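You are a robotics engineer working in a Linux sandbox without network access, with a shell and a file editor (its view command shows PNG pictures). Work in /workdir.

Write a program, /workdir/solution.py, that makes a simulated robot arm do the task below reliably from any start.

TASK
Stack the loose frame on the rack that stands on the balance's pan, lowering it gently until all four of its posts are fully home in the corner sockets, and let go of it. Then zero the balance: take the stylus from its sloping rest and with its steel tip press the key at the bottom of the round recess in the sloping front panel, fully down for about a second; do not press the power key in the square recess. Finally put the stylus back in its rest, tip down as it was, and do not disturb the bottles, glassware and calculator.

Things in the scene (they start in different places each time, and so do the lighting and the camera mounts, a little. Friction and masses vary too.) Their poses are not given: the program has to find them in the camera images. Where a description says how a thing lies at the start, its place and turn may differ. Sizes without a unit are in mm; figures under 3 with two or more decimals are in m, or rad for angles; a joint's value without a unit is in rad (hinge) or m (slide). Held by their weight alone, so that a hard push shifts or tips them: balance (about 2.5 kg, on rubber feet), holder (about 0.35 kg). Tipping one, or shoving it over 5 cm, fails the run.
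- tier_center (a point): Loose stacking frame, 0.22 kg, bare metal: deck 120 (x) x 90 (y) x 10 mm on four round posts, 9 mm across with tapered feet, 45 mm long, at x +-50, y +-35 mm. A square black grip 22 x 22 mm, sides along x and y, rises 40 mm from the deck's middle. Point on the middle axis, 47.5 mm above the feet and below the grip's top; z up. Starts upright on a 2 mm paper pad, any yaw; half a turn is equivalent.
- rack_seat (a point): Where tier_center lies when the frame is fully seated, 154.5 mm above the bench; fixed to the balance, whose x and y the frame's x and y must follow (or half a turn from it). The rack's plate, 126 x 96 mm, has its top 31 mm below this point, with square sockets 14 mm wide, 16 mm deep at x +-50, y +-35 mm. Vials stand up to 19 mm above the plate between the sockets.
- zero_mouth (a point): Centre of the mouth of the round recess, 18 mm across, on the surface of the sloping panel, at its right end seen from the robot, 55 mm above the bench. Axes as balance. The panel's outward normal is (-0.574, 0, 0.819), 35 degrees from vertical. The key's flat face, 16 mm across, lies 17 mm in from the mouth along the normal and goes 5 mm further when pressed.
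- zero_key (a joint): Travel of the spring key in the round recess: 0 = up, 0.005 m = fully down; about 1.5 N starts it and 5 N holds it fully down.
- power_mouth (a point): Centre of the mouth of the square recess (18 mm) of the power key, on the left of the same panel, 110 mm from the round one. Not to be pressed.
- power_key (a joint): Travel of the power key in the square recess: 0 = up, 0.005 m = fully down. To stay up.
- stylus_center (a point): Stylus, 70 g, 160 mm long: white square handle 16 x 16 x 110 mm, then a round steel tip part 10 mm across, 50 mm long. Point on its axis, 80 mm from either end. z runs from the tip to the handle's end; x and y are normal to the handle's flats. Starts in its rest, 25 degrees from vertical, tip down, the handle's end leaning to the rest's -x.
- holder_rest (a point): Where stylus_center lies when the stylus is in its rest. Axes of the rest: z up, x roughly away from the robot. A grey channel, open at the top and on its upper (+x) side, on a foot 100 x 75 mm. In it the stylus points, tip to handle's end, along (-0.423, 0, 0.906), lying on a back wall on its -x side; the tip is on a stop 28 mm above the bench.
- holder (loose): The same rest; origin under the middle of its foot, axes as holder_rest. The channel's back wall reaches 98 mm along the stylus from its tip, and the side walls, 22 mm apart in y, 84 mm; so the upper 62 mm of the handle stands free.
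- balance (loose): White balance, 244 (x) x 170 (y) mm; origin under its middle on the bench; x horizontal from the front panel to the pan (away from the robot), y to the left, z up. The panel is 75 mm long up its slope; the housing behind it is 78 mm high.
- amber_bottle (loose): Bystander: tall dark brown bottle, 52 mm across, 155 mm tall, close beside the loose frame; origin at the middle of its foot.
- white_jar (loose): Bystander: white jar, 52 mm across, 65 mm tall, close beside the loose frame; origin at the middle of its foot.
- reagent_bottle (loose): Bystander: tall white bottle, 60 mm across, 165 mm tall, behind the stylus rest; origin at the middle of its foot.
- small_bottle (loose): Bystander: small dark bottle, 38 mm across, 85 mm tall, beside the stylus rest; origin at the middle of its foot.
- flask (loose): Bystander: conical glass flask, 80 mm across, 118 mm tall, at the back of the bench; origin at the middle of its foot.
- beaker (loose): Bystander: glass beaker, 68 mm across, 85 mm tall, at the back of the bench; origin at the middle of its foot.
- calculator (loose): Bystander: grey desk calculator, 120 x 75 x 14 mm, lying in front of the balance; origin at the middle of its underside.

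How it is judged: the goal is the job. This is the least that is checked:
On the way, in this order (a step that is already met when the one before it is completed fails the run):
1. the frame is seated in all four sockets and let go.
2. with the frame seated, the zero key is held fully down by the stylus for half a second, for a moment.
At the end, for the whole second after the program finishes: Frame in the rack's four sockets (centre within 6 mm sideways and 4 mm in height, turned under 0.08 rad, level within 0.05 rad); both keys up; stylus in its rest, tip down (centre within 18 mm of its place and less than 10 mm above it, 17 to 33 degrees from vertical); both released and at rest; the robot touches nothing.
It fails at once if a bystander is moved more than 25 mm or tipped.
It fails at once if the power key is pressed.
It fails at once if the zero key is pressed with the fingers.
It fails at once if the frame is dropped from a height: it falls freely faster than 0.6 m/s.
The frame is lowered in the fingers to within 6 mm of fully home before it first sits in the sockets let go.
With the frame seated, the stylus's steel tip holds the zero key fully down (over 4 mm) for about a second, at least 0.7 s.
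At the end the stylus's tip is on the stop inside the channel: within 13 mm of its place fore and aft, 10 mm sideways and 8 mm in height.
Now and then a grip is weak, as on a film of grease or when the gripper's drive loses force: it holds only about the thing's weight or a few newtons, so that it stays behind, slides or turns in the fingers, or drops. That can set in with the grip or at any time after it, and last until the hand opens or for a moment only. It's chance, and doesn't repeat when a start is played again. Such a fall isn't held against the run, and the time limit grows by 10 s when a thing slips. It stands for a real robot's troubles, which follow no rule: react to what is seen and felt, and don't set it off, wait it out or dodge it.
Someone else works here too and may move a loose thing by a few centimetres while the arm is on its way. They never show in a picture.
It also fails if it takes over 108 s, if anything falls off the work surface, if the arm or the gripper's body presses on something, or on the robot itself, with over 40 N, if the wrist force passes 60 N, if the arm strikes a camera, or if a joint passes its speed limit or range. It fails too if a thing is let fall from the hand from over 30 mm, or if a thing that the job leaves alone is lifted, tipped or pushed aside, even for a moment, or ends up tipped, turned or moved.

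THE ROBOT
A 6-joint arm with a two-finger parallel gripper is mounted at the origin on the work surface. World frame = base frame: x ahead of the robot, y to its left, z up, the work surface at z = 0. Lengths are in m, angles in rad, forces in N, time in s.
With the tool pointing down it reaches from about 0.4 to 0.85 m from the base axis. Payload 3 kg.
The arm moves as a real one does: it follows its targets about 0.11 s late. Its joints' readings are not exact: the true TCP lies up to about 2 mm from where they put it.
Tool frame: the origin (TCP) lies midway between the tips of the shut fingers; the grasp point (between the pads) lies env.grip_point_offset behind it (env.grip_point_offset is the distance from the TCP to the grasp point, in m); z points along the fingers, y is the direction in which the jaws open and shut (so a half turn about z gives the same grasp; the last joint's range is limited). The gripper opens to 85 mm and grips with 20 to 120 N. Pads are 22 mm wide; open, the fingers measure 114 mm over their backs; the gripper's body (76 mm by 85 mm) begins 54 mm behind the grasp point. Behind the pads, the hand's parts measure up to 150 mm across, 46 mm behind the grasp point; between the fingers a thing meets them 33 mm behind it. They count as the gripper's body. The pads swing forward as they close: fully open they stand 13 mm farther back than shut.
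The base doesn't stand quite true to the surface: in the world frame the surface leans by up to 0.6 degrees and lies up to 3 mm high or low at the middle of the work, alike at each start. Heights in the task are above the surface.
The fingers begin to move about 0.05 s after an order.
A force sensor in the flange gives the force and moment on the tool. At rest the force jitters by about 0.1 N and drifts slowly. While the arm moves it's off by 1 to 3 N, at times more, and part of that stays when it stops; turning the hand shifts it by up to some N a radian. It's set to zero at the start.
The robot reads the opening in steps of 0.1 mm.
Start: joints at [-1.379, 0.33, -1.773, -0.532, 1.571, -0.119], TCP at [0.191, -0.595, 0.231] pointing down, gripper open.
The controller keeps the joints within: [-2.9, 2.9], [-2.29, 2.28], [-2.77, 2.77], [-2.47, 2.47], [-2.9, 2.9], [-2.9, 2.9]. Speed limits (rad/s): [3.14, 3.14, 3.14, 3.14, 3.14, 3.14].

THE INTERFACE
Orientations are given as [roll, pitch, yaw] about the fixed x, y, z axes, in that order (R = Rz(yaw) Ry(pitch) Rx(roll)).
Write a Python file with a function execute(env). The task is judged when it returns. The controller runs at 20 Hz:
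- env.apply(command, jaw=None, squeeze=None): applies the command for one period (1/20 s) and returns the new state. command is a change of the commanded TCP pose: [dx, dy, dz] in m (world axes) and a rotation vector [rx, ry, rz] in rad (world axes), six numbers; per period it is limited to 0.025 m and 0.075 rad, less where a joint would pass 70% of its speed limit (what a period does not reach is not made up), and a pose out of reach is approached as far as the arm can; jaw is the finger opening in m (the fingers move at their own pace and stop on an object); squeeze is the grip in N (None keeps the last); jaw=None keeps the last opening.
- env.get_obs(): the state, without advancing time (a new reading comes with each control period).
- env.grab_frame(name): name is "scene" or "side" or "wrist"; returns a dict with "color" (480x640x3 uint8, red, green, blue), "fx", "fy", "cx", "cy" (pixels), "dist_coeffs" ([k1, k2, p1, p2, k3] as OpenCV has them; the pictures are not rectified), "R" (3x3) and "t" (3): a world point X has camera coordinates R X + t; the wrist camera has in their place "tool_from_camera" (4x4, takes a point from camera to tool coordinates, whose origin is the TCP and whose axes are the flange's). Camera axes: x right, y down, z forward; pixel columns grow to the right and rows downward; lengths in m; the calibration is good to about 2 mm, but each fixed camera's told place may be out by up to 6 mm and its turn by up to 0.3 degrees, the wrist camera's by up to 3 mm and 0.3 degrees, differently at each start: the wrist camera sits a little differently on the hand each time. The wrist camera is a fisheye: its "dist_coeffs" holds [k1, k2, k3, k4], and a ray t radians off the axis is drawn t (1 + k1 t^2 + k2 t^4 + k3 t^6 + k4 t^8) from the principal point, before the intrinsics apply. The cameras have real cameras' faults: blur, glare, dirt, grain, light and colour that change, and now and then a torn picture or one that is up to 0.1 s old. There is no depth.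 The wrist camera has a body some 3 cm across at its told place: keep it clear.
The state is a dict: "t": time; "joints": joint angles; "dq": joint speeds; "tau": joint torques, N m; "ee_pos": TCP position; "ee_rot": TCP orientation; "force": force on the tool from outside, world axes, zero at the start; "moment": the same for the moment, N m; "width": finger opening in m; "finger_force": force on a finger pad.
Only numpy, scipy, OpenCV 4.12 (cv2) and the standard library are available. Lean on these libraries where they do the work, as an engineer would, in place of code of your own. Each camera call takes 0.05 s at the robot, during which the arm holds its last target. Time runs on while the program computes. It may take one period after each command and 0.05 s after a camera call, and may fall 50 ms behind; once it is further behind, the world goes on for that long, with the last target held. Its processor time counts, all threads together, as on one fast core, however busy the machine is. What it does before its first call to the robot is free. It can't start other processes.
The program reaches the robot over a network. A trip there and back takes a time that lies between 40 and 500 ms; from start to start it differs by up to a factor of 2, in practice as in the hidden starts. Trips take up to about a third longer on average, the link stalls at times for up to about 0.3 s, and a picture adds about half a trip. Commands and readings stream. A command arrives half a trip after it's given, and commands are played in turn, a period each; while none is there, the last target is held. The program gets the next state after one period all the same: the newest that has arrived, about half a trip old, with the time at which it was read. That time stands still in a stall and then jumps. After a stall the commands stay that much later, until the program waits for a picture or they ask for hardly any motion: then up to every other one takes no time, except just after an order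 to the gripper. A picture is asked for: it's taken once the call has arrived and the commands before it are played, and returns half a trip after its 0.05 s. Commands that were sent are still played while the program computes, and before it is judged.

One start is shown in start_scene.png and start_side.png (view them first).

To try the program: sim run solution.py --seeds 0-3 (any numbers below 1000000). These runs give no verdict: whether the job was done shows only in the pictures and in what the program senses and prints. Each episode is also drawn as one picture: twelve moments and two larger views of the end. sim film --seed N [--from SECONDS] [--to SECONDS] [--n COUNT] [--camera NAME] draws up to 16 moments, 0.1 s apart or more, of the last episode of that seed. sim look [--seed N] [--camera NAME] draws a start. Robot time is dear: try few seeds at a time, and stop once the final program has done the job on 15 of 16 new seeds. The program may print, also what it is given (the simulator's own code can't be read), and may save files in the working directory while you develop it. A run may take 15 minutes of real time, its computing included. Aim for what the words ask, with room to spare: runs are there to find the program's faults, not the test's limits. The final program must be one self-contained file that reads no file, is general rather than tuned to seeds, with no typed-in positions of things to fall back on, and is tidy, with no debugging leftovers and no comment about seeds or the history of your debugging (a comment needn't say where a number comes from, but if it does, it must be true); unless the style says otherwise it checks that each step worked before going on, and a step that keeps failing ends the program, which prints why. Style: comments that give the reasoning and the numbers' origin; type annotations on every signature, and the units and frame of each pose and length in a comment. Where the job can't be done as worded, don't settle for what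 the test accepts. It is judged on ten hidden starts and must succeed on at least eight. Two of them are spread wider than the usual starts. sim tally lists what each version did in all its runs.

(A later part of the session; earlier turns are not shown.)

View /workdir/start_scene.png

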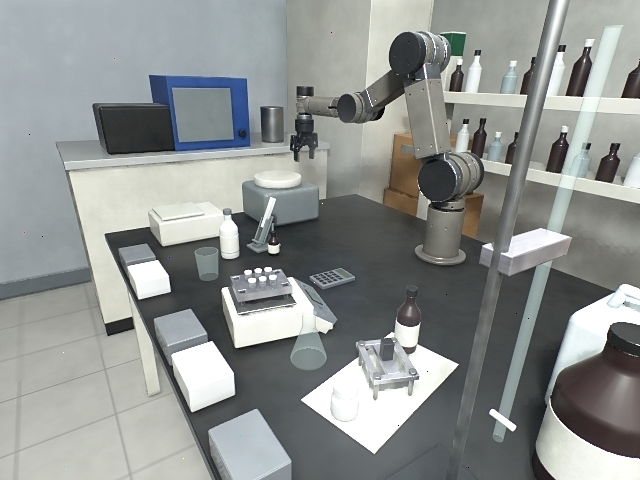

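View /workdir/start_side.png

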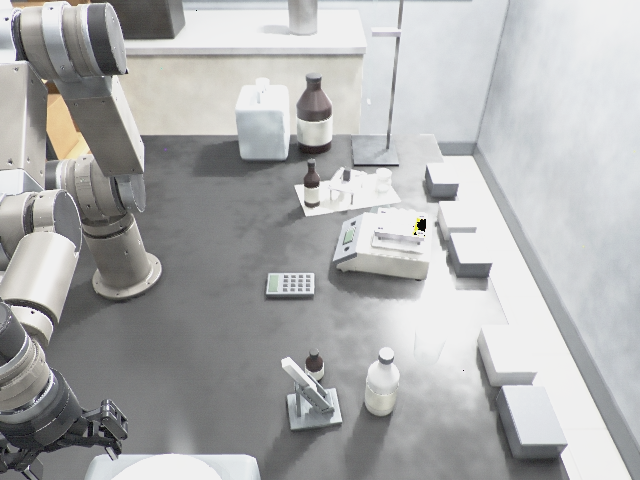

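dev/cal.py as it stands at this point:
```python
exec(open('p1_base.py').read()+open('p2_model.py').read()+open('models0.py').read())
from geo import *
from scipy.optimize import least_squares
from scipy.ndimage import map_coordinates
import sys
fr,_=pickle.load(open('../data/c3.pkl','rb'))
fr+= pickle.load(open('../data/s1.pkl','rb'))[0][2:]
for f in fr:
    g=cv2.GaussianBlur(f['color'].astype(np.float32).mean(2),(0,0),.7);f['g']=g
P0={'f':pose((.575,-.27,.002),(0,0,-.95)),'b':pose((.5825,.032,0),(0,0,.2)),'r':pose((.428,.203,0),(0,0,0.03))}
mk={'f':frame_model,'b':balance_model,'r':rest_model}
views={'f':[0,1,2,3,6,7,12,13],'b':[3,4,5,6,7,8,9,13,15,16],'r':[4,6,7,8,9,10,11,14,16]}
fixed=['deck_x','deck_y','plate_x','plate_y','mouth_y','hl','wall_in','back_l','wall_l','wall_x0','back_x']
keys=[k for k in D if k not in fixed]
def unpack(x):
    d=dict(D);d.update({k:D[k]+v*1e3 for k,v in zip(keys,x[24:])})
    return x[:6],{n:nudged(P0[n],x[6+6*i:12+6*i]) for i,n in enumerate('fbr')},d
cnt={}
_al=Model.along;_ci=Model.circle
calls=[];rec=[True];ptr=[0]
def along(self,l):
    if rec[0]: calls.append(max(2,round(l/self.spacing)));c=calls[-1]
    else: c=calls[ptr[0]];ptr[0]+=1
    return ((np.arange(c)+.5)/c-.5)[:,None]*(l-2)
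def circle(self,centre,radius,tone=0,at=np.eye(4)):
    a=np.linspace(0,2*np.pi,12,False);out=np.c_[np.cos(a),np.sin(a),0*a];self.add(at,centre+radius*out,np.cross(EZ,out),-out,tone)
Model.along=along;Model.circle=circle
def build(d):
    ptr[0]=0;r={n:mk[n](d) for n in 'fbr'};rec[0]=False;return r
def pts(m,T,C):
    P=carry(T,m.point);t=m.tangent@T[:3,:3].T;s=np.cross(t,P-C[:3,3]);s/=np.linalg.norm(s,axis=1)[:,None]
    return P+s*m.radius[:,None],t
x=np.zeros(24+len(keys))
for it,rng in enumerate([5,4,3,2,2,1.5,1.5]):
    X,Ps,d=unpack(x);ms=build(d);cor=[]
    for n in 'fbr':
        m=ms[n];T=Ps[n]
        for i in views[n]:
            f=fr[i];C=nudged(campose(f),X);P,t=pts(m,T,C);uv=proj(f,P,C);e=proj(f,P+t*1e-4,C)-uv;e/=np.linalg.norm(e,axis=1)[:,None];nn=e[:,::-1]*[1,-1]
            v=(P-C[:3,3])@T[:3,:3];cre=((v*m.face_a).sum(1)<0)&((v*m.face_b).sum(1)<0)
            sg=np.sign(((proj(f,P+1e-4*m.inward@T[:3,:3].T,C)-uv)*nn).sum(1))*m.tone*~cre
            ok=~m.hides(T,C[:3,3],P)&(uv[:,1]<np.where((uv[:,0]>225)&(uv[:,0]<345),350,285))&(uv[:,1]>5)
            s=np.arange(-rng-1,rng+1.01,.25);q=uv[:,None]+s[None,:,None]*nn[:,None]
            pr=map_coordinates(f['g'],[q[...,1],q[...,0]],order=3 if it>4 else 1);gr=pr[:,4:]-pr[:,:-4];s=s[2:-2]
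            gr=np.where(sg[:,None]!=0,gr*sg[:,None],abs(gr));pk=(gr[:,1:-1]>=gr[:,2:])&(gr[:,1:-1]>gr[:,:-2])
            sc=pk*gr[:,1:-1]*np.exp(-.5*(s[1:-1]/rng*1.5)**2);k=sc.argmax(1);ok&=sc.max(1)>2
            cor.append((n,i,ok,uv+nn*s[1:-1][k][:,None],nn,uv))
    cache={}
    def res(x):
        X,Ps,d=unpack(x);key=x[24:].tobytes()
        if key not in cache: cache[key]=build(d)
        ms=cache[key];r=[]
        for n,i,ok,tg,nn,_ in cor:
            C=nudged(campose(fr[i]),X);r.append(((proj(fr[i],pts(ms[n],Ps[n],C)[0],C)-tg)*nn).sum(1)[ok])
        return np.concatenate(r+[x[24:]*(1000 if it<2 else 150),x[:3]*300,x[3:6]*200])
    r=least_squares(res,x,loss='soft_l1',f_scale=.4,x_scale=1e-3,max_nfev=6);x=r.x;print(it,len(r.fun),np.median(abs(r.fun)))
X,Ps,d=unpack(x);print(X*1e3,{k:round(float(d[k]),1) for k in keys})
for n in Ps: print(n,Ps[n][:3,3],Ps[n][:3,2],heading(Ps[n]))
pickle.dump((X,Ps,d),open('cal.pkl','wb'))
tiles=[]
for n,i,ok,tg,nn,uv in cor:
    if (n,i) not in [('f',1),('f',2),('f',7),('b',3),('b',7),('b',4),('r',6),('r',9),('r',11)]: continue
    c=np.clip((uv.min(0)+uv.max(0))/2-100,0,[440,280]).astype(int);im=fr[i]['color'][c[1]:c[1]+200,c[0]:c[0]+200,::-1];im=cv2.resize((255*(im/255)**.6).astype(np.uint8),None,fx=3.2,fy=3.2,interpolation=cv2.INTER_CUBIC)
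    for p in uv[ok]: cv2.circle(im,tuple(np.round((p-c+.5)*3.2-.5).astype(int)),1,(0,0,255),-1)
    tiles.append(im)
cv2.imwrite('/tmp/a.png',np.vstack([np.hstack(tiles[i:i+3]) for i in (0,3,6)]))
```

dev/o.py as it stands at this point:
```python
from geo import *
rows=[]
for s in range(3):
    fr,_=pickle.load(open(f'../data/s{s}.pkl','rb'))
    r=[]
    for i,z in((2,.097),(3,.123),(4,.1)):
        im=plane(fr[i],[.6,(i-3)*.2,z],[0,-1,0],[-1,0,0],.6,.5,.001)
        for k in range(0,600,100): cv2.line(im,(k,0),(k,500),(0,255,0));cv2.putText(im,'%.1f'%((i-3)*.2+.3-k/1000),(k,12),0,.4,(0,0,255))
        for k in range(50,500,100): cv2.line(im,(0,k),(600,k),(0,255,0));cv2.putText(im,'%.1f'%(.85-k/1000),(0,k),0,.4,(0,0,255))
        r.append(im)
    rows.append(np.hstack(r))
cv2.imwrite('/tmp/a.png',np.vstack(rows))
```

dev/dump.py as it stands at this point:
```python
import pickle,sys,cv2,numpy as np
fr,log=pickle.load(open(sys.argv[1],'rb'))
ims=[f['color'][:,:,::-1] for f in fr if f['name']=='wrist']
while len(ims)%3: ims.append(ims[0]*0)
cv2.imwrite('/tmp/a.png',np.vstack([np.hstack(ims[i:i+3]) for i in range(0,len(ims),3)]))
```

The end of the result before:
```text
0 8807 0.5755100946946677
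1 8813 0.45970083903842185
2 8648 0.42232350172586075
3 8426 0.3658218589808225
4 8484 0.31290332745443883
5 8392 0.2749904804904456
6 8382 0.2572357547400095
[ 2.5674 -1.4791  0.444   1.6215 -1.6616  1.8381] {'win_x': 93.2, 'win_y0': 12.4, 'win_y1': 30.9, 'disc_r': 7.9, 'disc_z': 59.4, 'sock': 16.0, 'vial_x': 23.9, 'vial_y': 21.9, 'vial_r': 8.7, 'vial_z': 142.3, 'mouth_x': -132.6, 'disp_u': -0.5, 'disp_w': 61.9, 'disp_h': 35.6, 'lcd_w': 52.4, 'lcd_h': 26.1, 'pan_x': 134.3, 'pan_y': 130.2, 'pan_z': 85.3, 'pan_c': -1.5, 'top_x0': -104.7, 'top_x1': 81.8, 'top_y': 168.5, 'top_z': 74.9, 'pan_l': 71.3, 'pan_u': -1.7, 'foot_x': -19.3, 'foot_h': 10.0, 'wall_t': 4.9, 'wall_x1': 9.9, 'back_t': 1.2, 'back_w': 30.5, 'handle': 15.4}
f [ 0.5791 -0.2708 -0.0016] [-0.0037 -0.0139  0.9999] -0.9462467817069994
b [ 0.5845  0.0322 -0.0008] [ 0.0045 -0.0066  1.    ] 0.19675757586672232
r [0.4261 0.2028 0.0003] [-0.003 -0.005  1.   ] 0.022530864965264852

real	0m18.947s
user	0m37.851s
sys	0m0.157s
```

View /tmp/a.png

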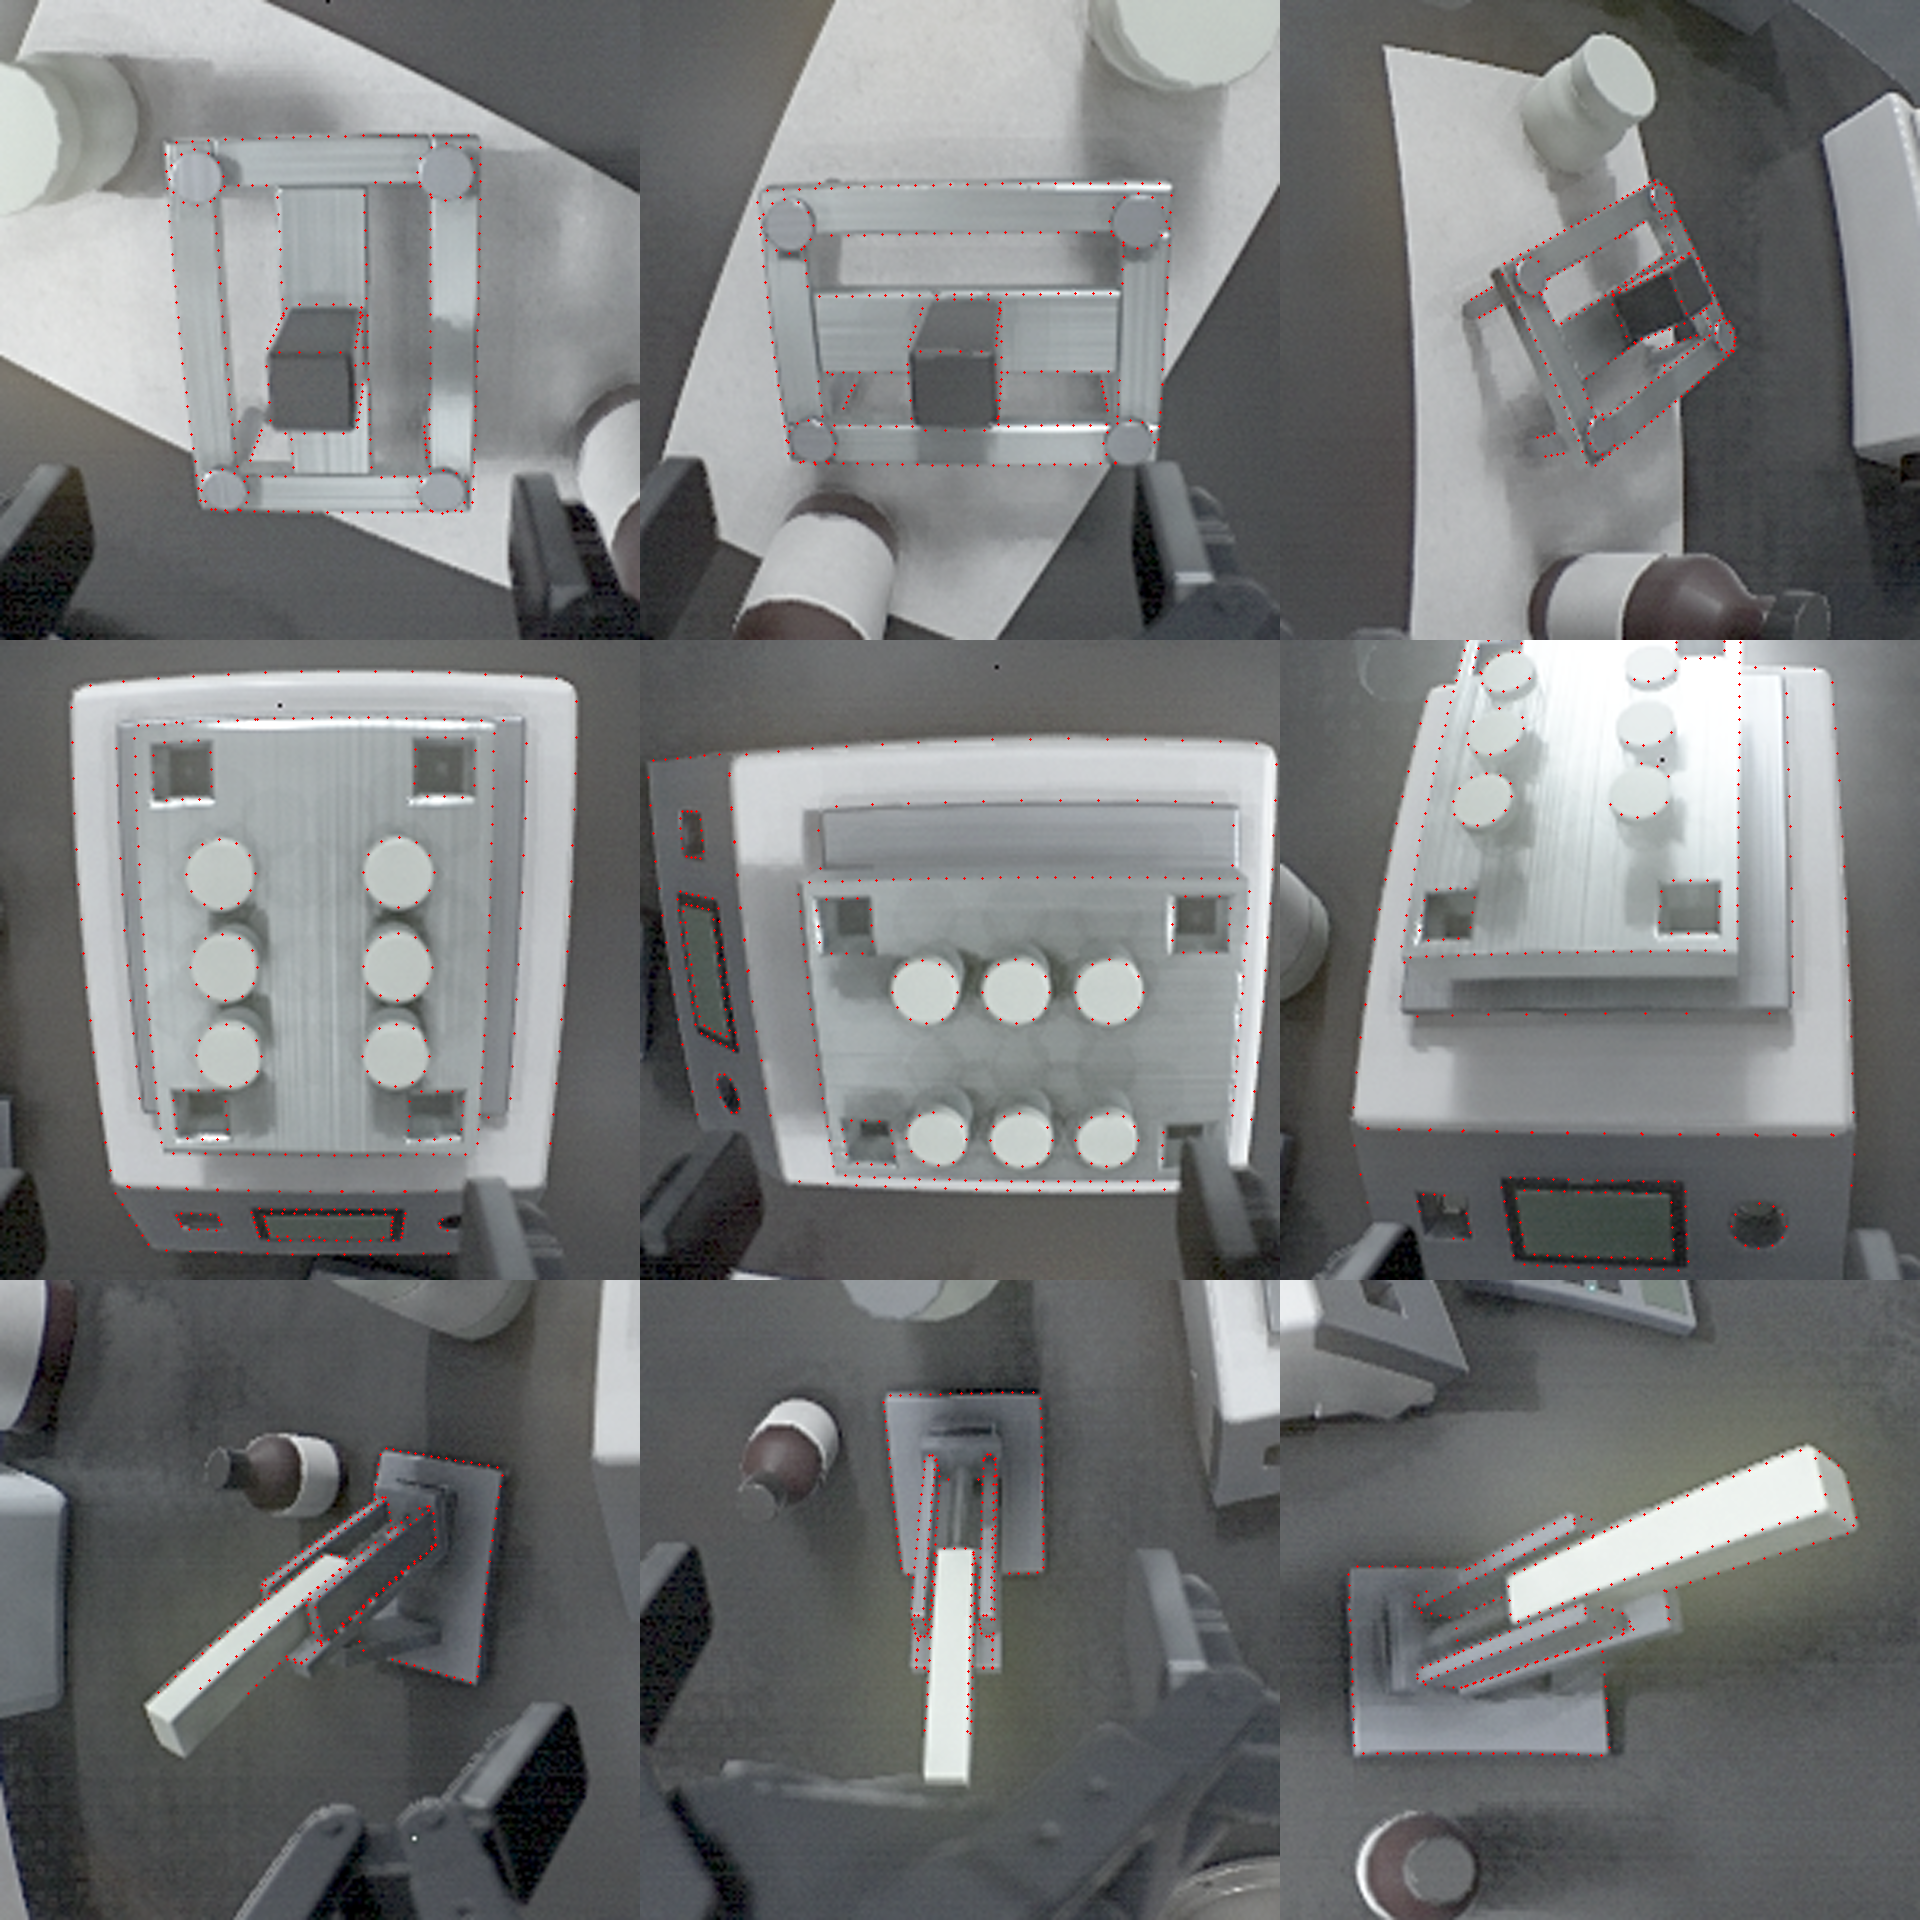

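```bash
cd /workdir/dev; cat >> p2_model.py <<'E'
# Sizes that the task does not give (windows, bosses, vials, display, pan, housing, wall
# thickness, the places of the panel and of the rest's foot) were measured by fitting these
# models to wrist pictures.

# Frame: origin midway between its feet. Balance: origin on the bench under the rack's middle.
# Stylus: origin at its tip, z to the handle's end. Rest: origin on the bench under the tip.
PLATE_TOP = 123.5 * MM                              # 154.5 - 31 mm, balance frame
SOCKET_DEPTH = 16 * MM
SEAT = pose((0, 0, PLATE_TOP - SOCKET_DEPTH))       # seated frame, in the balance frame
PANEL = pose((-132.5 * MM, 0, 55 * MM), (0, -35 * DEG, 0))  # balance frame; z is the normal
ZERO_MOUTH = PANEL @ pose((0, -55 * MM, 0))         # half the keys' 110 mm to the right
STYLUS_AT_REST = pose((0, 0, 28 * MM), (0, -25 * DEG, 0))   # in the rest frame


def frame_model() -> Model:
    model = Model()
    model.box((0, 0, 75), (22, 22, 40), tone=-1)
    model.rectangle((0, 0, 55), (120, 90))
    model.solid((0, 0, 50), (120, 24, 10))
    for s in (1, -1):
        model.rectangle((0, s * 21.5, 55), (92, 19))
        model.solid((0, s * 38, 50), (120, 14, 10))
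        model.solid((s * 53, 0, 50), (14, 90, 10))
        for t in (1, -1):
            model.circle((s * 50, t * 35, 59), 8)
            model.rod((s * 50, t * 35, 25), 36, 4.5)
    return model


def balance_model() -> Model:
    model = Model()
    model.rectangle((0, 0, 123.5), (126, 96))
    model.solid((0, 0, 115.5), (126, 96, 16))
    for s in (1, -1):
        for t in (1, -1):
            model.rectangle((s * 50, t * 35, 123.5), (16, 16), tone=-1)  # with their chamfer
        for x in (-24, 0, 24):
            model.circle((x, s * 22, 142.5), 8.6, tone=1)
            model.solid((x, s * 22, 133), (15, 15, 19))
    model.circle((0, -55, 0), 9, -1, PANEL)
    model.rectangle((0, 55, 0), (18, 18), -1, PANEL)
    model.rectangle((-0.5, 0, 0.5), (35.6, 62), -1, PANEL)
    model.rectangle((-0.5, 0, 0.5), (26, 52.4), 1, PANEL)
    model.spacing = 12  # rounded edges shift with the viewpoint, so they get less say
    model.rectangle((-1.7, 0, 0), (71.3, 170), 0, PANEL)
    model.rectangle((-1, 0, 85.5), (134, 130), tone=-1)
    model.rectangle((-11.5, 0, 75), (186.5, 168.5), tone=1)
    model.solid((-11, 0, 37), (182, 166, 74))
    return model


def stylus_model() -> Model:
    model = Model(spacing=3)
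    model.box((0, 0, 105), (16, 16, 110), tone=1)
    model.rod((0, 0, 26), 46, 5)
    return model


def rest_model(with_stylus: bool) -> Model:
    model = Model()
    model.rectangle((-19.5, 0, 10), (100, 75))
    for s in (1, -1):
        model.box((1, s * 13.5, 42), (18, 5, 84), at=STYLUS_AT_REST)
    model.box((-10.5, 0, 49), (5, 32, 98), at=STYLUS_AT_REST)
    if with_stylus:
        model.spacing = 3
        model.box((0, 0, 105), (16, 16, 110), 1, STYLUS_AT_REST)
    return model


def hand_model(opening: float) -> Model:
    """What the hand hides from the wrist camera at a finger opening (m); tool frame."""
    model = Model()
    half = opening / MM / 2
    back = 13 * (half / 42.5) ** 2  # the pads swing back by 13 mm as they open
    for s in (1, -1):
        model.solid((0, s * (half + 5), -19 - back), (26, 13, 42))
        model.solid((0, s * (half + 20), -55 - back), (34, 44, 46))
    model.solid((0, 0, -102), (52, 150, 76))
    return model


E
cat > p3_vision.py <<'E'
# ------------------------------------------------------------------ vision

Placed = tuple[Model, Array]  # a model and its pose (m, world frame)


class Shot:
    """A wrist picture taken at rest, with the tool's pose (m, world frame) at that time."""

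    def __init__(self, frame: dict[str, Any], tool: Array, opening: float) -> None:
        self.color, self.tool, self.hand = frame["color"], tool, hand_model(opening)
        self.told_mount = np.asarray(frame["tool_from_camera"], float)
        self.camera = tool @ self.told_mount  # replaced by the filter's better estimate
        self.focal = np.array([frame["fx"], frame["fy"]])
        self.centre = np.array([frame["cx"], frame["cy"]])
        self.lens = np.r_[frame["dist_coeffs"][::-1], 1.0]
        self.gray = cv2.GaussianBlur(self.color.astype(np.float32).mean(2), (0, 0), 0.7)
        self.gradient = cv2.merge([cv2.Sobel(self.gray, -1, 1, 0, scale=1 / 8),
                                   cv2.Sobel(self.gray, -1, 0, 1, scale=1 / 8)])
        # Most pixels are plain bench, so the median slope tells the grain (grey levels/px).
        self.grain = 1.0 + 1.5 * float(np.median(np.linalg.norm(self.gradient[::4, ::4], axis=2)))

    def project(self, points: Array) -> Array:
        """Pixels of world points (m)."""
        local = (points - self.camera[:3, 3]) @ self.camera[:3, :3]
        across = np.hypot(local[..., 0], local[..., 1]) + 1e-12
        angle = np.arctan2(across, local[..., 2])
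        scale = angle * np.polyval(self.lens, angle ** 2) / across
        return local[..., :2] * scale[..., None] * self.focal + self.centre

    def sees(self, points: Array, others: Sequence[Placed] = ()) -> Array:
        """Which world points (m) are in the picture and not behind the hand or `others`."""
        pixels = self.project(points)
        seen = (np.abs(pixels - (320, 240)) < (312, 232)).all(1)
        for model, at in ((self.hand, self.tool), *others):
            seen &= ~model.hides(at, self.camera[:3, 3], points)
        return seen


def sample(image: Array, pixels: Array) -> Array:
    """Bilinear samples of an image at a 2-D array of (column, row) places."""
    return cv2.remap(image, pixels.astype(np.float32), None, cv2.INTER_LINEAR,
                     borderMode=cv2.BORDER_REPLICATE)


@dataclass
class Outline:
    """A model's visible edge points as they would be drawn in a picture."""
    pixel: Array     # px
    normal: Array    # unit, in the picture
    tone: Array      # +1: lighter along the normal, -1: darker, 0: either
    jacobian: Array  # px along the normal for a twist of the thing


def outline(shot: Shot, model: Model, at: Array, others: Sequence[Placed]) -> Outline:
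    """Draw the model at pose `at` (m, world frame)."""
    turn = at[:3, :3]
    ray = model.point - carry(inverse(at), shot.camera[:3, 3])
    aside = np.cross(model.tangent, ray)
    local = model.point + aside * (model.radius / np.linalg.norm(aside, axis=1))[:, None]
    seen = shot.sees(carry(at, local), [(model, at), *others])
    crease = ((ray * model.face_a).sum(1) < 0) & ((ray * model.face_b).sum(1) < 0)
    local, tone = local[seen], (model.tone * ~crease)[seen]
    world = carry(at, local)
    pixel = shot.project(world)
    slope = (shot.project(world[:, None] + 1e-5 * turn.T) - pixel[:, None]) / 1e-5
    normal = np.einsum("nk,nkc->nc", model.tangent[seen], slope)[:, ::-1] * (1, -1)
    normal /= np.linalg.norm(normal, axis=1)[:, None] + 1e-9
    pull = np.einsum("nkc,nc->nk", slope, normal)
    tone = tone * np.sign((pull * model.inward[seen]).sum(1))
    return Outline(pixel, normal, tone, np.c_[pull, np.cross(local, pull)])


def nearest_edges(shot: Shot, drawn: Outline, reach: float) -> tuple[Array, Array]:
    """For each drawn point, the way (px) along its normal to the likeliest edge within
    `reach` px, and how clear that edge is (0 to 1)."""
    step = 0.5
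    ways = np.arange(-reach - step, reach + 1.5 * step, step)
    gradient = sample(shot.gradient, drawn.pixel[:, None] + ways[:, None] * drawn.normal[:, None])
    across = np.einsum("nwc,nc->nw", gradient, drawn.normal)
    across = np.where(drawn.tone[:, None] == 0, np.abs(across), across * drawn.tone[:, None])
    # Clear means well above the grain and running the way the model's edge runs.
    clear = (np.maximum(across, 0) ** 2 / ((gradient ** 2).sum(2) + shot.grain ** 2))[:, 1:-1] ** 3
    before, here, after = across[:, :-2], across[:, 1:-1], across[:, 2:]
    clear = clear * ((here > before) & (here >= after))
    merit = clear * np.abs(here) ** 0.5 * np.exp(-(ways[1:-1] / reach) ** 2)
    best = np.arange(len(merit)), merit.argmax(1)
    vertex = (after - before)[best] / (2 * np.maximum((2 * here - before - after)[best], 1e-6))
    return ways[1:-1][best[1]] + step * np.clip(vertex, -1, 1), clear[best]


@dataclass
class Fit:
    at: Array           # pose (m, world frame)
    information: Array  # inverse covariance of its twist, from the pictures alone
    score: float        # share of the model's visible edges that the pictures confirm


def align(shots: Sequence[Shot], model: Model, start: Array, doubt: Array,
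          others: Sequence[Placed] = (), reaches: Sequence[float] = (5, 4, 3, 2, 1.5, 1.5)) -> Fit:
    """Pull the model from pose `start` (m, world frame; covariance `doubt`) onto the edges.

    Robust Gauss-Newton, looking ever less far (`reaches`, px) for the edges.
    """
    prior, at = np.linalg.inv(doubt), start
    information, score = np.zeros((6, 6)), 0.0
    for reach in reaches:
        drawn = [(shot, outline(shot, model, at, others)) for shot in shots]
        drawn = [(shot, line) for shot, line in drawn if len(line.pixel) >= 20]
        if not drawn:
            return Fit(start, np.zeros((6, 6)), 0.0)
        way, clear = np.hstack([nearest_edges(shot, line, reach) for shot, line in drawn])
        jacobian = np.vstack([line.jacobian for _, line in drawn])
        offset, change = twist(start, at), np.zeros(6)
        for _ in range(3):
            miss = way - jacobian @ change
            # Neighbouring points err alike, so each counts as good to only 1 px.
            weight = clear / (1 + (miss / (0.4 * reach)) ** 2)
            information = (jacobian.T * weight) @ jacobian
            change = np.linalg.solve(information + prior, (jacobian.T * weight) @ way - prior @ offset)
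        at = nudged(at, change)
        score = float(np.mean(clear * np.exp(-(way - jacobian @ change) ** 2)))
    return Fit(at, information, score)


def edge_maps(shots: Sequence[Shot], xs: Array, ys: Array, height: float) -> list[Array]:
    """Edge evidence on a level grid (m, world frame), summed over the pictures: the unit
    gradient's x and y, and the same at twice the angle for edges of either tone."""
    total = np.zeros((len(ys), len(xs), 4), np.float32)
    cell, size = xs[1] - xs[0], (len(xs), len(ys))
    # The lens is smooth: project every fourth cell and interpolate.
    knots = np.meshgrid(*(v[0] + cell * (4 * np.arange(len(v) // 4) + 1.5) for v in (xs, ys)))
    points = np.dstack([*knots, np.full_like(knots[0], height)])
    for shot in shots:
        pixels = cv2.resize(shot.project(points).astype(np.float32), (2 * size[0], 2 * size[1]))
        flat = sample(shot.gray, pixels)
        gx, gy = cv2.Sobel(flat, -1, 1, 0, scale=1 / 8), cv2.Sobel(flat, -1, 0, 1, scale=1 / 8)
        norm = np.sqrt(gx * gx + gy * gy + np.float32((2 * shot.grain) ** 2))
        gx, gy = gx / norm, gy / norm
        seen = shot.sees(points.reshape(-1, 3)).reshape(points.shape[:2]).astype(np.float32)
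        maps = cv2.resize(cv2.merge([gx, gy, gx * gx - gy * gy, 2 * gx * gy]), size,
                          interpolation=cv2.INTER_AREA)
        total += maps * cv2.resize(seen, size)[:, :, None]
    return list(cv2.split(cv2.GaussianBlur(total, (0, 0), 0.6)))


def scan(shots: Sequence[Shot], model: Model, low: Array, high: Array, yaws: Array,
         cell: float, count: int, base: Array = np.eye(4)) -> list[Array]:
    """The `count` likeliest poses (m, world frame) of a thing that lies as `base` does, but for
    a turn by one of `yaws` (rad) and a place between the corners `low` and `high` (m, x and y).

    Each edge point votes through the edge map of its own height, so parallax is exact.
    """
    eye = carry(inverse(base), EZ)
    turn = base[:3, :3]
    point, tangent, inward = carry(base, model.point), model.tangent @ turn.T, model.inward @ turn.T
    usable = ~model.hides(np.eye(4), eye, model.point) & (np.abs(tangent[:, 2]) < 0.95)
    usable = np.flatnonzero(usable & (model.radius == 0))
    usable = usable[np.linspace(0, len(usable) - 1, min(len(usable), 160)).astype(int)]
    normal = np.cross(tangent, EZ)
    normal *= np.where((normal * inward).sum(1) * model.tone < 0, -1, 1)[:, None]
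    angle = np.arctan2(normal[:, 1], normal[:, 0])
    layer = np.round(point[:, 2] / cell).astype(int)
    rim = int(np.linalg.norm(point[:, :2], axis=1).max() / cell) + 2
    nx, ny = (np.subtract(high, low) / cell).astype(int) + 1
    xs, ys = (v + cell * (np.arange((n + 2 * rim + 3) // 4 * 4) - rim) for v, n in zip(low, (nx, ny)))
    votes = np.zeros((len(yaws), ny, nx), np.float32)
    for level in np.unique(layer[usable]):
        members = usable[layer[usable] == level]
        maps = edge_maps(shots, xs, ys, point[members, 2].mean())
        for k, yaw in enumerate(yaws):
            corner = np.round(carry(pose(turn=yaw * EZ), point[members]) / cell).astype(int) + rim
            for i, (x, y, _) in zip(members, corner):
                first, phase = (0, angle[i] + yaw) if model.tone[i] else (2, 2 * (angle[i] + yaw))
                for part, gain in ((maps[first], np.cos(phase)), (maps[first + 1], np.sin(phase))):
                    cv2.scaleAdd(part[y:y + ny, x:x + nx], gain, votes[k], votes[k])
    found = []
    for _ in range(count):
        k, y, x = np.unravel_index(votes.argmax(), votes.shape)
        found.append(pose((low[0] + x * cell, low[1] + y * cell, 0), yaws[k] * EZ) @ base)
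        votes[max(k - 2, 0):k + 3, max(y - 2, 0):y + 3, max(x - 2, 0):x + 3] = -np.inf
    return found


E
cat > t1.py <<'E'
exec(''.join(open(f).read() for f in ['p1_base.py','p2_model.py','p3_vision.py']))
import pickle,time,sys
cv2.setNumThreads(1)
np.set_printoptions(precision=4,suppress=True)
def mk(f):
    T=np.eye(4);T[:3,:3]=Rotation.from_euler('xyz',f['obs']['ee_rot']).as_matrix();T[:3,3]=f['obs']['ee_pos'];return Shot(f,T,f['obs']['width'])
rows=[]
for s in range(3):
    fr=pickle.load(open(f'../data/s{s}.pkl','rb'))[0][2:5];sh=[mk(f) for f in fr];print([x.grain for x in sh])
    ims=[f['color'][:,:,::-1].copy() for f in fr]
    for n,m,yaws in(('f',frame_model(),np.arange(0,np.pi,.075)),('b',balance_model(),np.arange(-.9,.9,.05)),('r',rest_model(True),np.arange(-1.2,1.2,.07))):
        t=time.process_time();c=scan(sh,m,(.28,-.55),(.8,.55),yaws,.004,4);t1=time.process_time()
        fs=[align(sh,m,a,spread((5,5,3),(.5,.5,3))) for a in c];print(n,t1-t,time.process_time()-t1)
        for f in fs: print('  ',f.at[:3,3],round(heading(f.at),3),round(f.score,2))
        f=max(fs,key=lambda f:f.score)
        for im,x in zip(ims,sh):
            for p in outline(x,m,f.at,[]).pixel: im[int(p[1]+.5),int(p[0]+.5)]=(0,0,255)
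    x=sh[0];g=np.stack(np.meshgrid(np.arange(-.2,.8,.004),np.arange(-.9,.3,.004),[0]),-1).reshape(-1,3)
    for p in x.project(g[x.hand.hides(x.tool,x.camera[:3,3],g)]):
        if 0<p[0]<639 and 0<p[1]<479: ims[0][int(p[1]),int(p[0])]=(0,160,0)
    rows.append(np.hstack(ims))
cv2.imwrite('/tmp/a.png',np.vstack(rows))
E
OPENBLAS_NUM_THREADS=1 python3 t1.py
```

View /tmp/a.png

```text
[3.075380325317383, 3.2095932364463806, 3.2942121028900146]
f 0.138289326 0.053490620000000044
   [ 0.3916 -0.3085  0.0003] 1.296 0.33
   [ 0.4963 -0.1044 -0.0012] 1.36 0.16
   [ 0.4985 -0.0947 -0.0012] 1.359 0.17
   [ 0.4881 -0.1434 -0.0022] 1.368 0.15
b 0.268472837 0.06923462299999994
   [ 0.604  -0.1448  0.0009] -0.212 0.43
   [ 0.6042 -0.1449  0.0015] -0.208 0.4
   [ 0.6041 -0.1448  0.0009] -0.213 0.43
   [ 0.6039 -0.1465  0.0006] -0.18 0.24
r 0.48938969199999993 0.06527230500000014
   [0.4393 0.2467 0.0025] -0.361 0.47
   [0.4392 0.2467 0.0024] -0.367 0.47
   [ 0.4281  0.5516 -0.0015] -1.31 0.09
   [ 0.4283  0.5478 -0.0021] -1.267 0.07
[2.461444675922394, 2.5040297508239746, 2.636431097984314]
f 0.13069901000000006 0.052034860000000016
   [ 0.5772 -0.2677  0.0023] 2.188 0.45
   [0.5802 0.0134 0.0038] 0.225 0.19
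   [ 0.5689 -0.2569  0.0021] 2.195 0.27
   [0.5744 0.038  0.0015] 0.199 0.19
b 0.24667445499999996 0.06635326500000005
   [0.5825 0.0341 0.001 ] 0.197 0.65
   [0.5825 0.0341 0.001 ] 0.197 0.65
   [0.5825 0.0342 0.0009] 0.197 0.65
   [0.5825 0.0341 0.001 ] 0.197 0.65
r 0.410188432 0.0636847549999997
   [0.3898 0.5558 0.0062] -1.19 0.17
   [0.3947 0.5393 0.    ] -1.158 0.14
   [0.3934 0.5311 0.0029] -1.188 0.16
   [0.3921 0.5525 0.0014] -1.136 0.15
[2.3621147871017456, 2.460128605365753, 2.4312914609909058]
f 0.1247953319999997 0.05219473000000008
   [ 0.5807 -0.2968  0.0007] 1.604 0.5
   [ 0.5816 -0.3033 -0.004 ] 1.602 0.42
   [ 0.5798 -0.2845  0.0036] 1.605 0.36
   [ 0.6083  0.0385 -0.0011] 2.939 0.16
b 0.23103535100000006 0.06586802499999989
   [ 0.5735 -0.011   0.0001] -0.182 0.58
   [ 0.5736 -0.0111  0.0002] -0.183 0.58
   [ 0.5735 -0.011   0.0001] -0.182 0.58
   [ 0.574  -0.0112  0.0011] -0.182 0.55
r 0.4069618930000001 0.05899936700000019
   [ 0.3815  0.4141 -0.0007] -0.244 0.5
   [ 0.4082  0.5512 -0.0053] -1.183 0.17
   [ 0.3814  0.4143 -0.0007] -0.235 0.5
   [ 0.3817  0.414  -0.0005] -0.248 0.49
```

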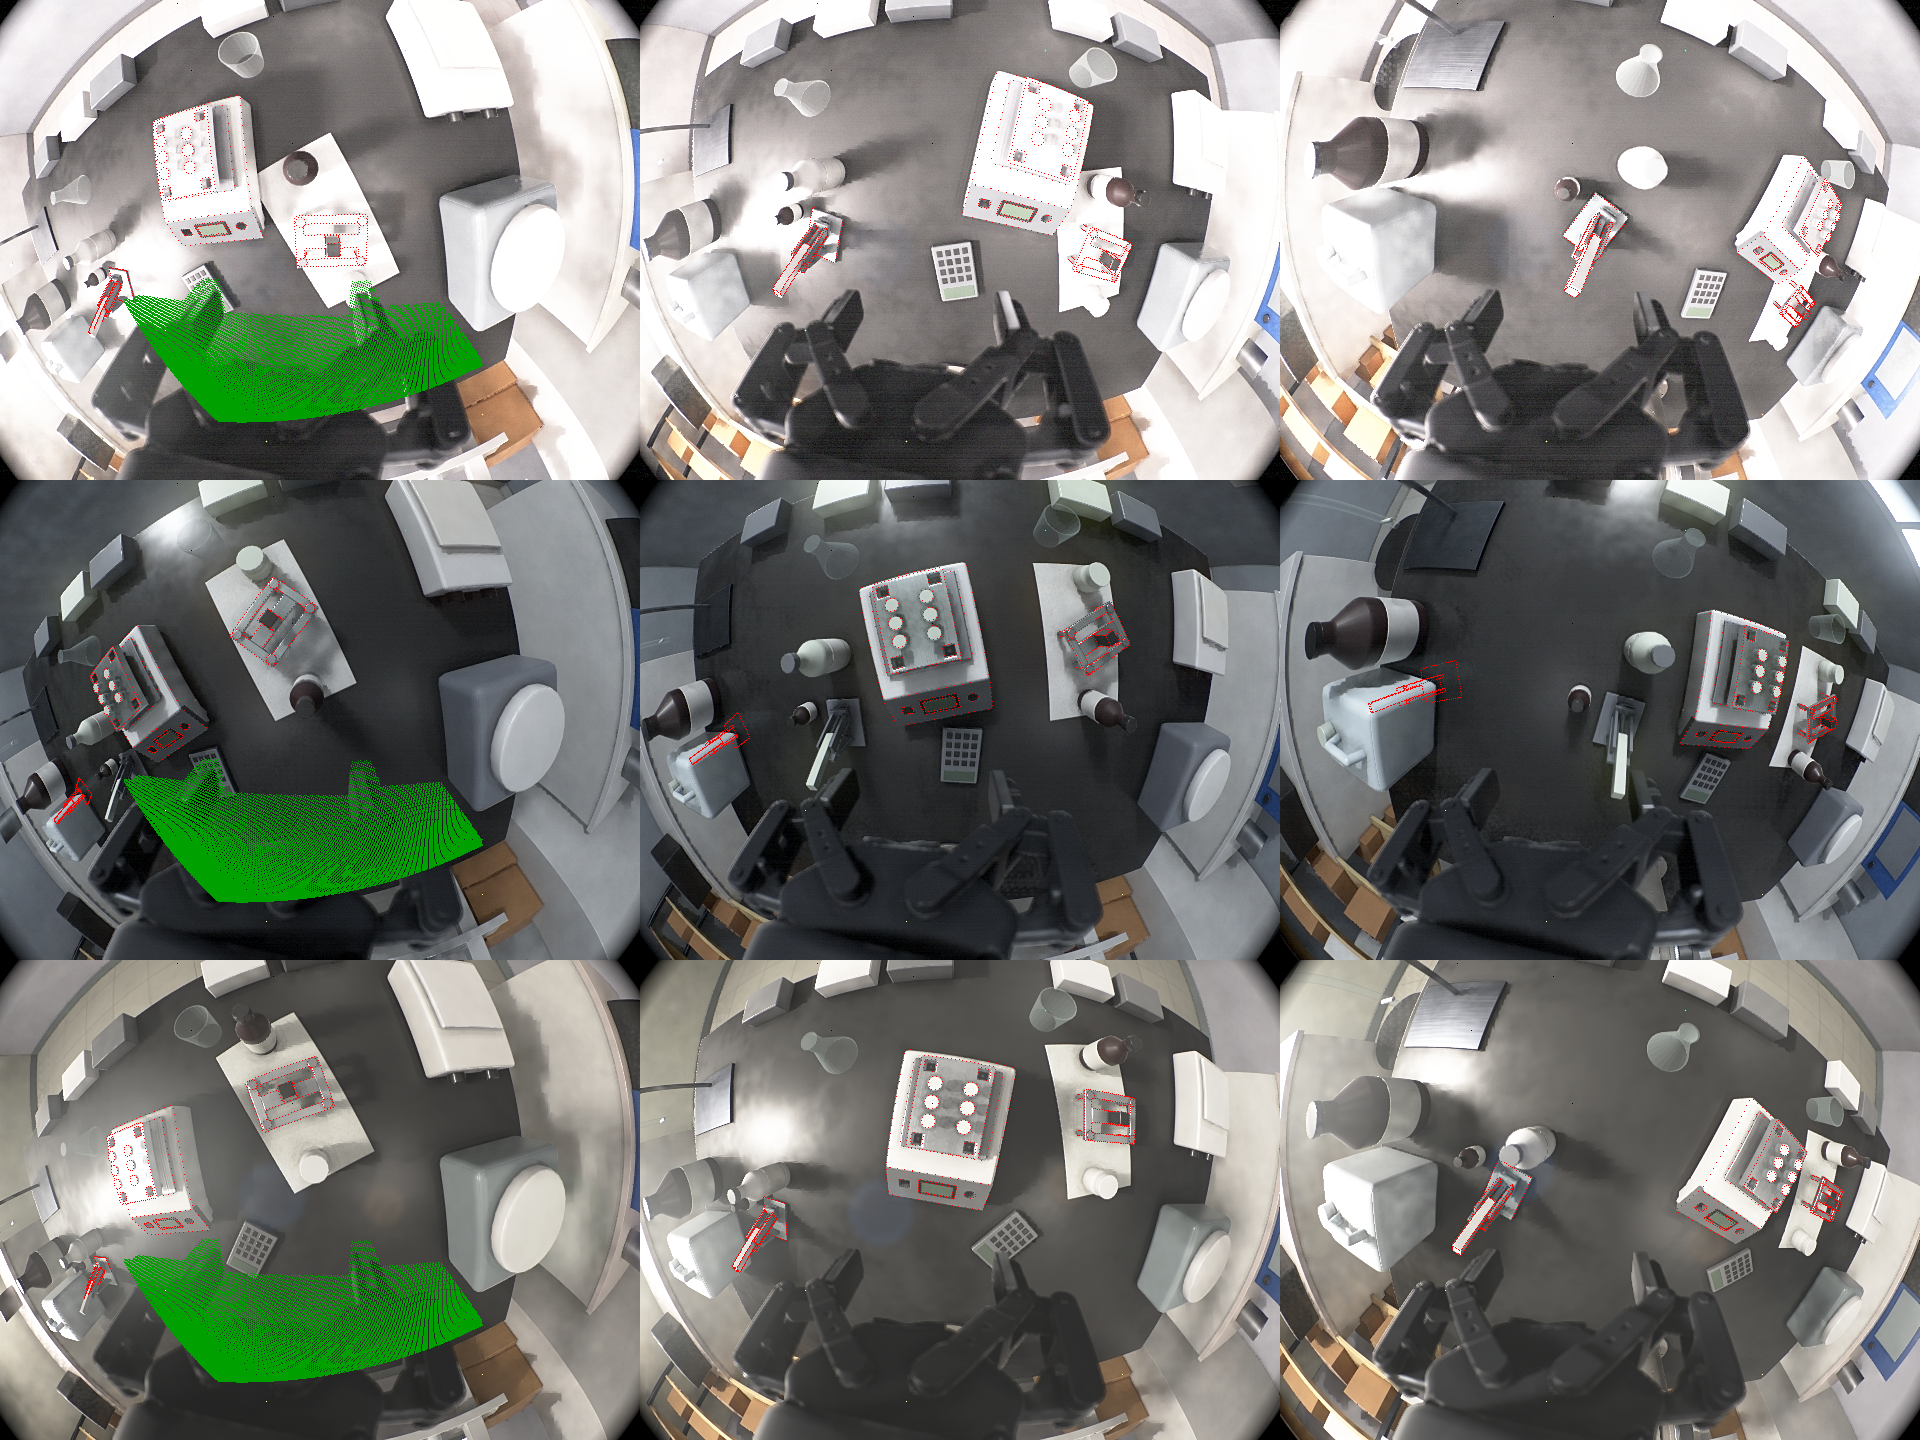

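```bash
cd /workdir/dev; python3 - <<'E'
s=open('p2_model.py').read()
s=s.replace("-55 - back), (34, 44, 46))","-64 - back), (34, 44, 46))").replace("(0, 0, -102), (52, 150, 76)","(0, 0, -111), (46, 150, 58)")
open('p2_model.py','w').write(s)
s=open('p3_vision.py').read()
s=s.replace("""    return list(cv2.split(cv2.GaussianBlur(total, (0, 0), 0.6)))""","""    # Taking off the local mean leaves edges and drops shading and glare.
    return list(cv2.split(cv2.GaussianBlur(total, (0, 0), 0.6) - cv2.blur(total, (7, 7))))""")
s=s.replace("""        votes[max(k - 2, 0):k + 3, max(y - 2, 0):y + 3, max(x - 2, 0):x + 3] = -np.inf""","""        votes[max(k - 4, 0):k + 5, max(y - 3, 0):y + 4, max(x - 3, 0):x + 4] = -np.inf""")
open('p3_vision.py','w').write(s)
E
sed -i 's/yaws,.004,4)/yaws,.004,8)/' t1.py; OPENBLAS_NUM_THREADS=1 python3 t1.py
```

```text
[3.075380325317383, 3.2095932364463806, 3.2942121028900146]
f 0.13973853600000002 0.10550467000000002
   [ 0.3916 -0.3085  0.0003] 1.296 0.33
   [ 0.4963 -0.1044 -0.0012] 1.36 0.16
   [ 0.4987 -0.0946 -0.0004] 1.358 0.17
   [ 0.4898 -0.137  -0.0004] 1.365 0.16
   [ 0.3991 -0.2825  0.0044] 1.283 0.16
   [ 0.3866 -0.3291 -0.0017] 1.295 0.16
   [ 0.4433 -0.3387 -0.001 ] 1.305 0.11
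   [ 0.3784 -0.3581  0.0068] 1.296 0.1
b 0.29301145799999995 0.13821015600000008
   [ 0.604  -0.1448  0.0009] -0.212 0.43
   [ 0.5967 -0.179   0.0023] -0.223 0.16
   [ 0.6253 -0.1495  0.0008] -0.225 0.13
   [ 0.6128 -0.103   0.0022] -0.202 0.14
   [ 0.6089 -0.1246  0.0032] -0.207 0.19
   [ 0.5967 -0.2267 -0.0018] 0.01 0.07
   [ 0.5833 -0.1399  0.0006] -0.232 0.13
   [ 0.7015 -0.1653  0.0003] -0.194 0.09
r 0.5133314729999999 0.119022124
   [0.4393 0.2467 0.0028] -0.363 0.48
   [0.634  0.5512 0.0015] 1.032 0.09
   [ 0.5746 -0.5132 -0.0028] 1.289 0.11
   [ 0.6779 -0.2209 -0.0106] 0.575 0.11
   [ 0.5287 -0.3369 -0.0011] -1.289 0.08
   [0.439  0.2404 0.0038] -0.469 0.37
   [ 0.7036 -0.0944 -0.0006] -0.41 0.11
   [0.4562 0.2416 0.0029] -0.341 0.27
[2.461444675922394, 2.5040297508239746, 2.636431097984314]
f 0.13568611799999997 0.10638640899999996
   [ 0.5772 -0.2677  0.0023] 2.188 0.45
   [ 0.5677 -0.2558  0.0013] 2.198 0.25
   [ 0.4775 -0.0134  0.0012] 1.762 0.16
   [0.5802 0.0134 0.0038] 0.225 0.19
   [ 0.47    0.0254 -0.0003] 1.74 0.16
   [ 0.504   0.0311 -0.0006] 1.795 0.15
   [ 0.5467 -0.0338  0.0013] 0.194 0.17
   [0.5744 0.038  0.0015] 0.199 0.19
b 0.2733234250000003 0.1373345669999999
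   [0.5825 0.0341 0.001 ] 0.197 0.65
   [0.5618 0.0299 0.0009] 0.195 0.22
   [0.6035 0.0381 0.001 ] 0.199 0.23
   [ 0.5908 -0.0077 -0.0001] 0.194 0.21
   [0.576  0.0783 0.0013] 0.133 0.16
   [0.5752 0.1145 0.0007] -0.009 0.1
   [0.5868 0.0126 0.0008] 0.198 0.24
   [ 0.6023 -0.06    0.0004] 0.208 0.11
r 0.4710594890000004 0.121832983
   [ 0.5749  0.1793 -0.015 ] -1.218 0.15
   [0.4238 0.2039 0.0014] 0.017 0.57
   [0.3939 0.5332 0.0019] -1.177 0.16
   [ 0.5716  0.1924 -0.0005] -1.153 0.13
   [0.3898 0.5558 0.0062] -1.19 0.17
   [0.3952 0.5266 0.0006] -1.187 0.15
   [ 0.6001 -0.0233  0.0016] -1.31 0.1
   [ 0.6026 -0.251  -0.0026] -1.048 0.09
[2.3621147871017456, 2.460128605365753, 2.4312914609909058]
f 0.1271475510000002 0.10350449000000017
   [ 0.5807 -0.2968  0.0007] 1.604 0.5
   [ 0.5801 -0.2823  0.0001] 1.608 0.34
   [ 0.5817 -0.3135 -0.0025] 1.602 0.33
   [ 0.5827 -0.3211 -0.0072] 1.597 0.29
   [ 0.5828 -0.352  -0.0015] 1.621 0.15
   [ 0.5791 -0.2506 -0.001 ] 1.594 0.19
   [ 0.5657 -0.2973  0.0015] 1.606 0.26
   [ 0.5229 -0.2985 -0.0001] 1.587 0.18
b 0.2553704220000004 0.13274812899999988
   [ 0.5735 -0.011   0.0001] -0.182 0.58
   [0.5809 0.0302 0.0002] -0.167 0.2
   [ 0.566  -0.0531  0.0011] -0.193 0.19
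   [ 0.5934 -0.0145 -0.0002] -0.181 0.2
   [ 0.5537 -0.0072 -0.0007] -0.182 0.19
   [0.5788 0.0102 0.004 ] -0.18 0.22
   [ 0.5695 -0.0386  0.0033] -0.18 0.22
   [ 0.5602 -0.0738 -0.001 ] -0.229 0.14
r 0.4715707189999998 0.1250744820000005
   [ 0.3814  0.4142 -0.0005] -0.236 0.5
   [ 0.4088  0.5494 -0.0052] -1.174 0.16
   [0.3801 0.5563 0.001 ] -1.153 0.14
   [ 0.3817  0.4139 -0.0004] -0.249 0.5
   [ 0.5712 -0.0354  0.0003] -1.218 0.09
   [ 0.4098  0.5321 -0.0106] -1.234 0.17
   [ 0.5991 -0.0383  0.0024] -1.172 0.07
   [ 0.3851  0.5325 -0.0106] -1.258 0.07
```

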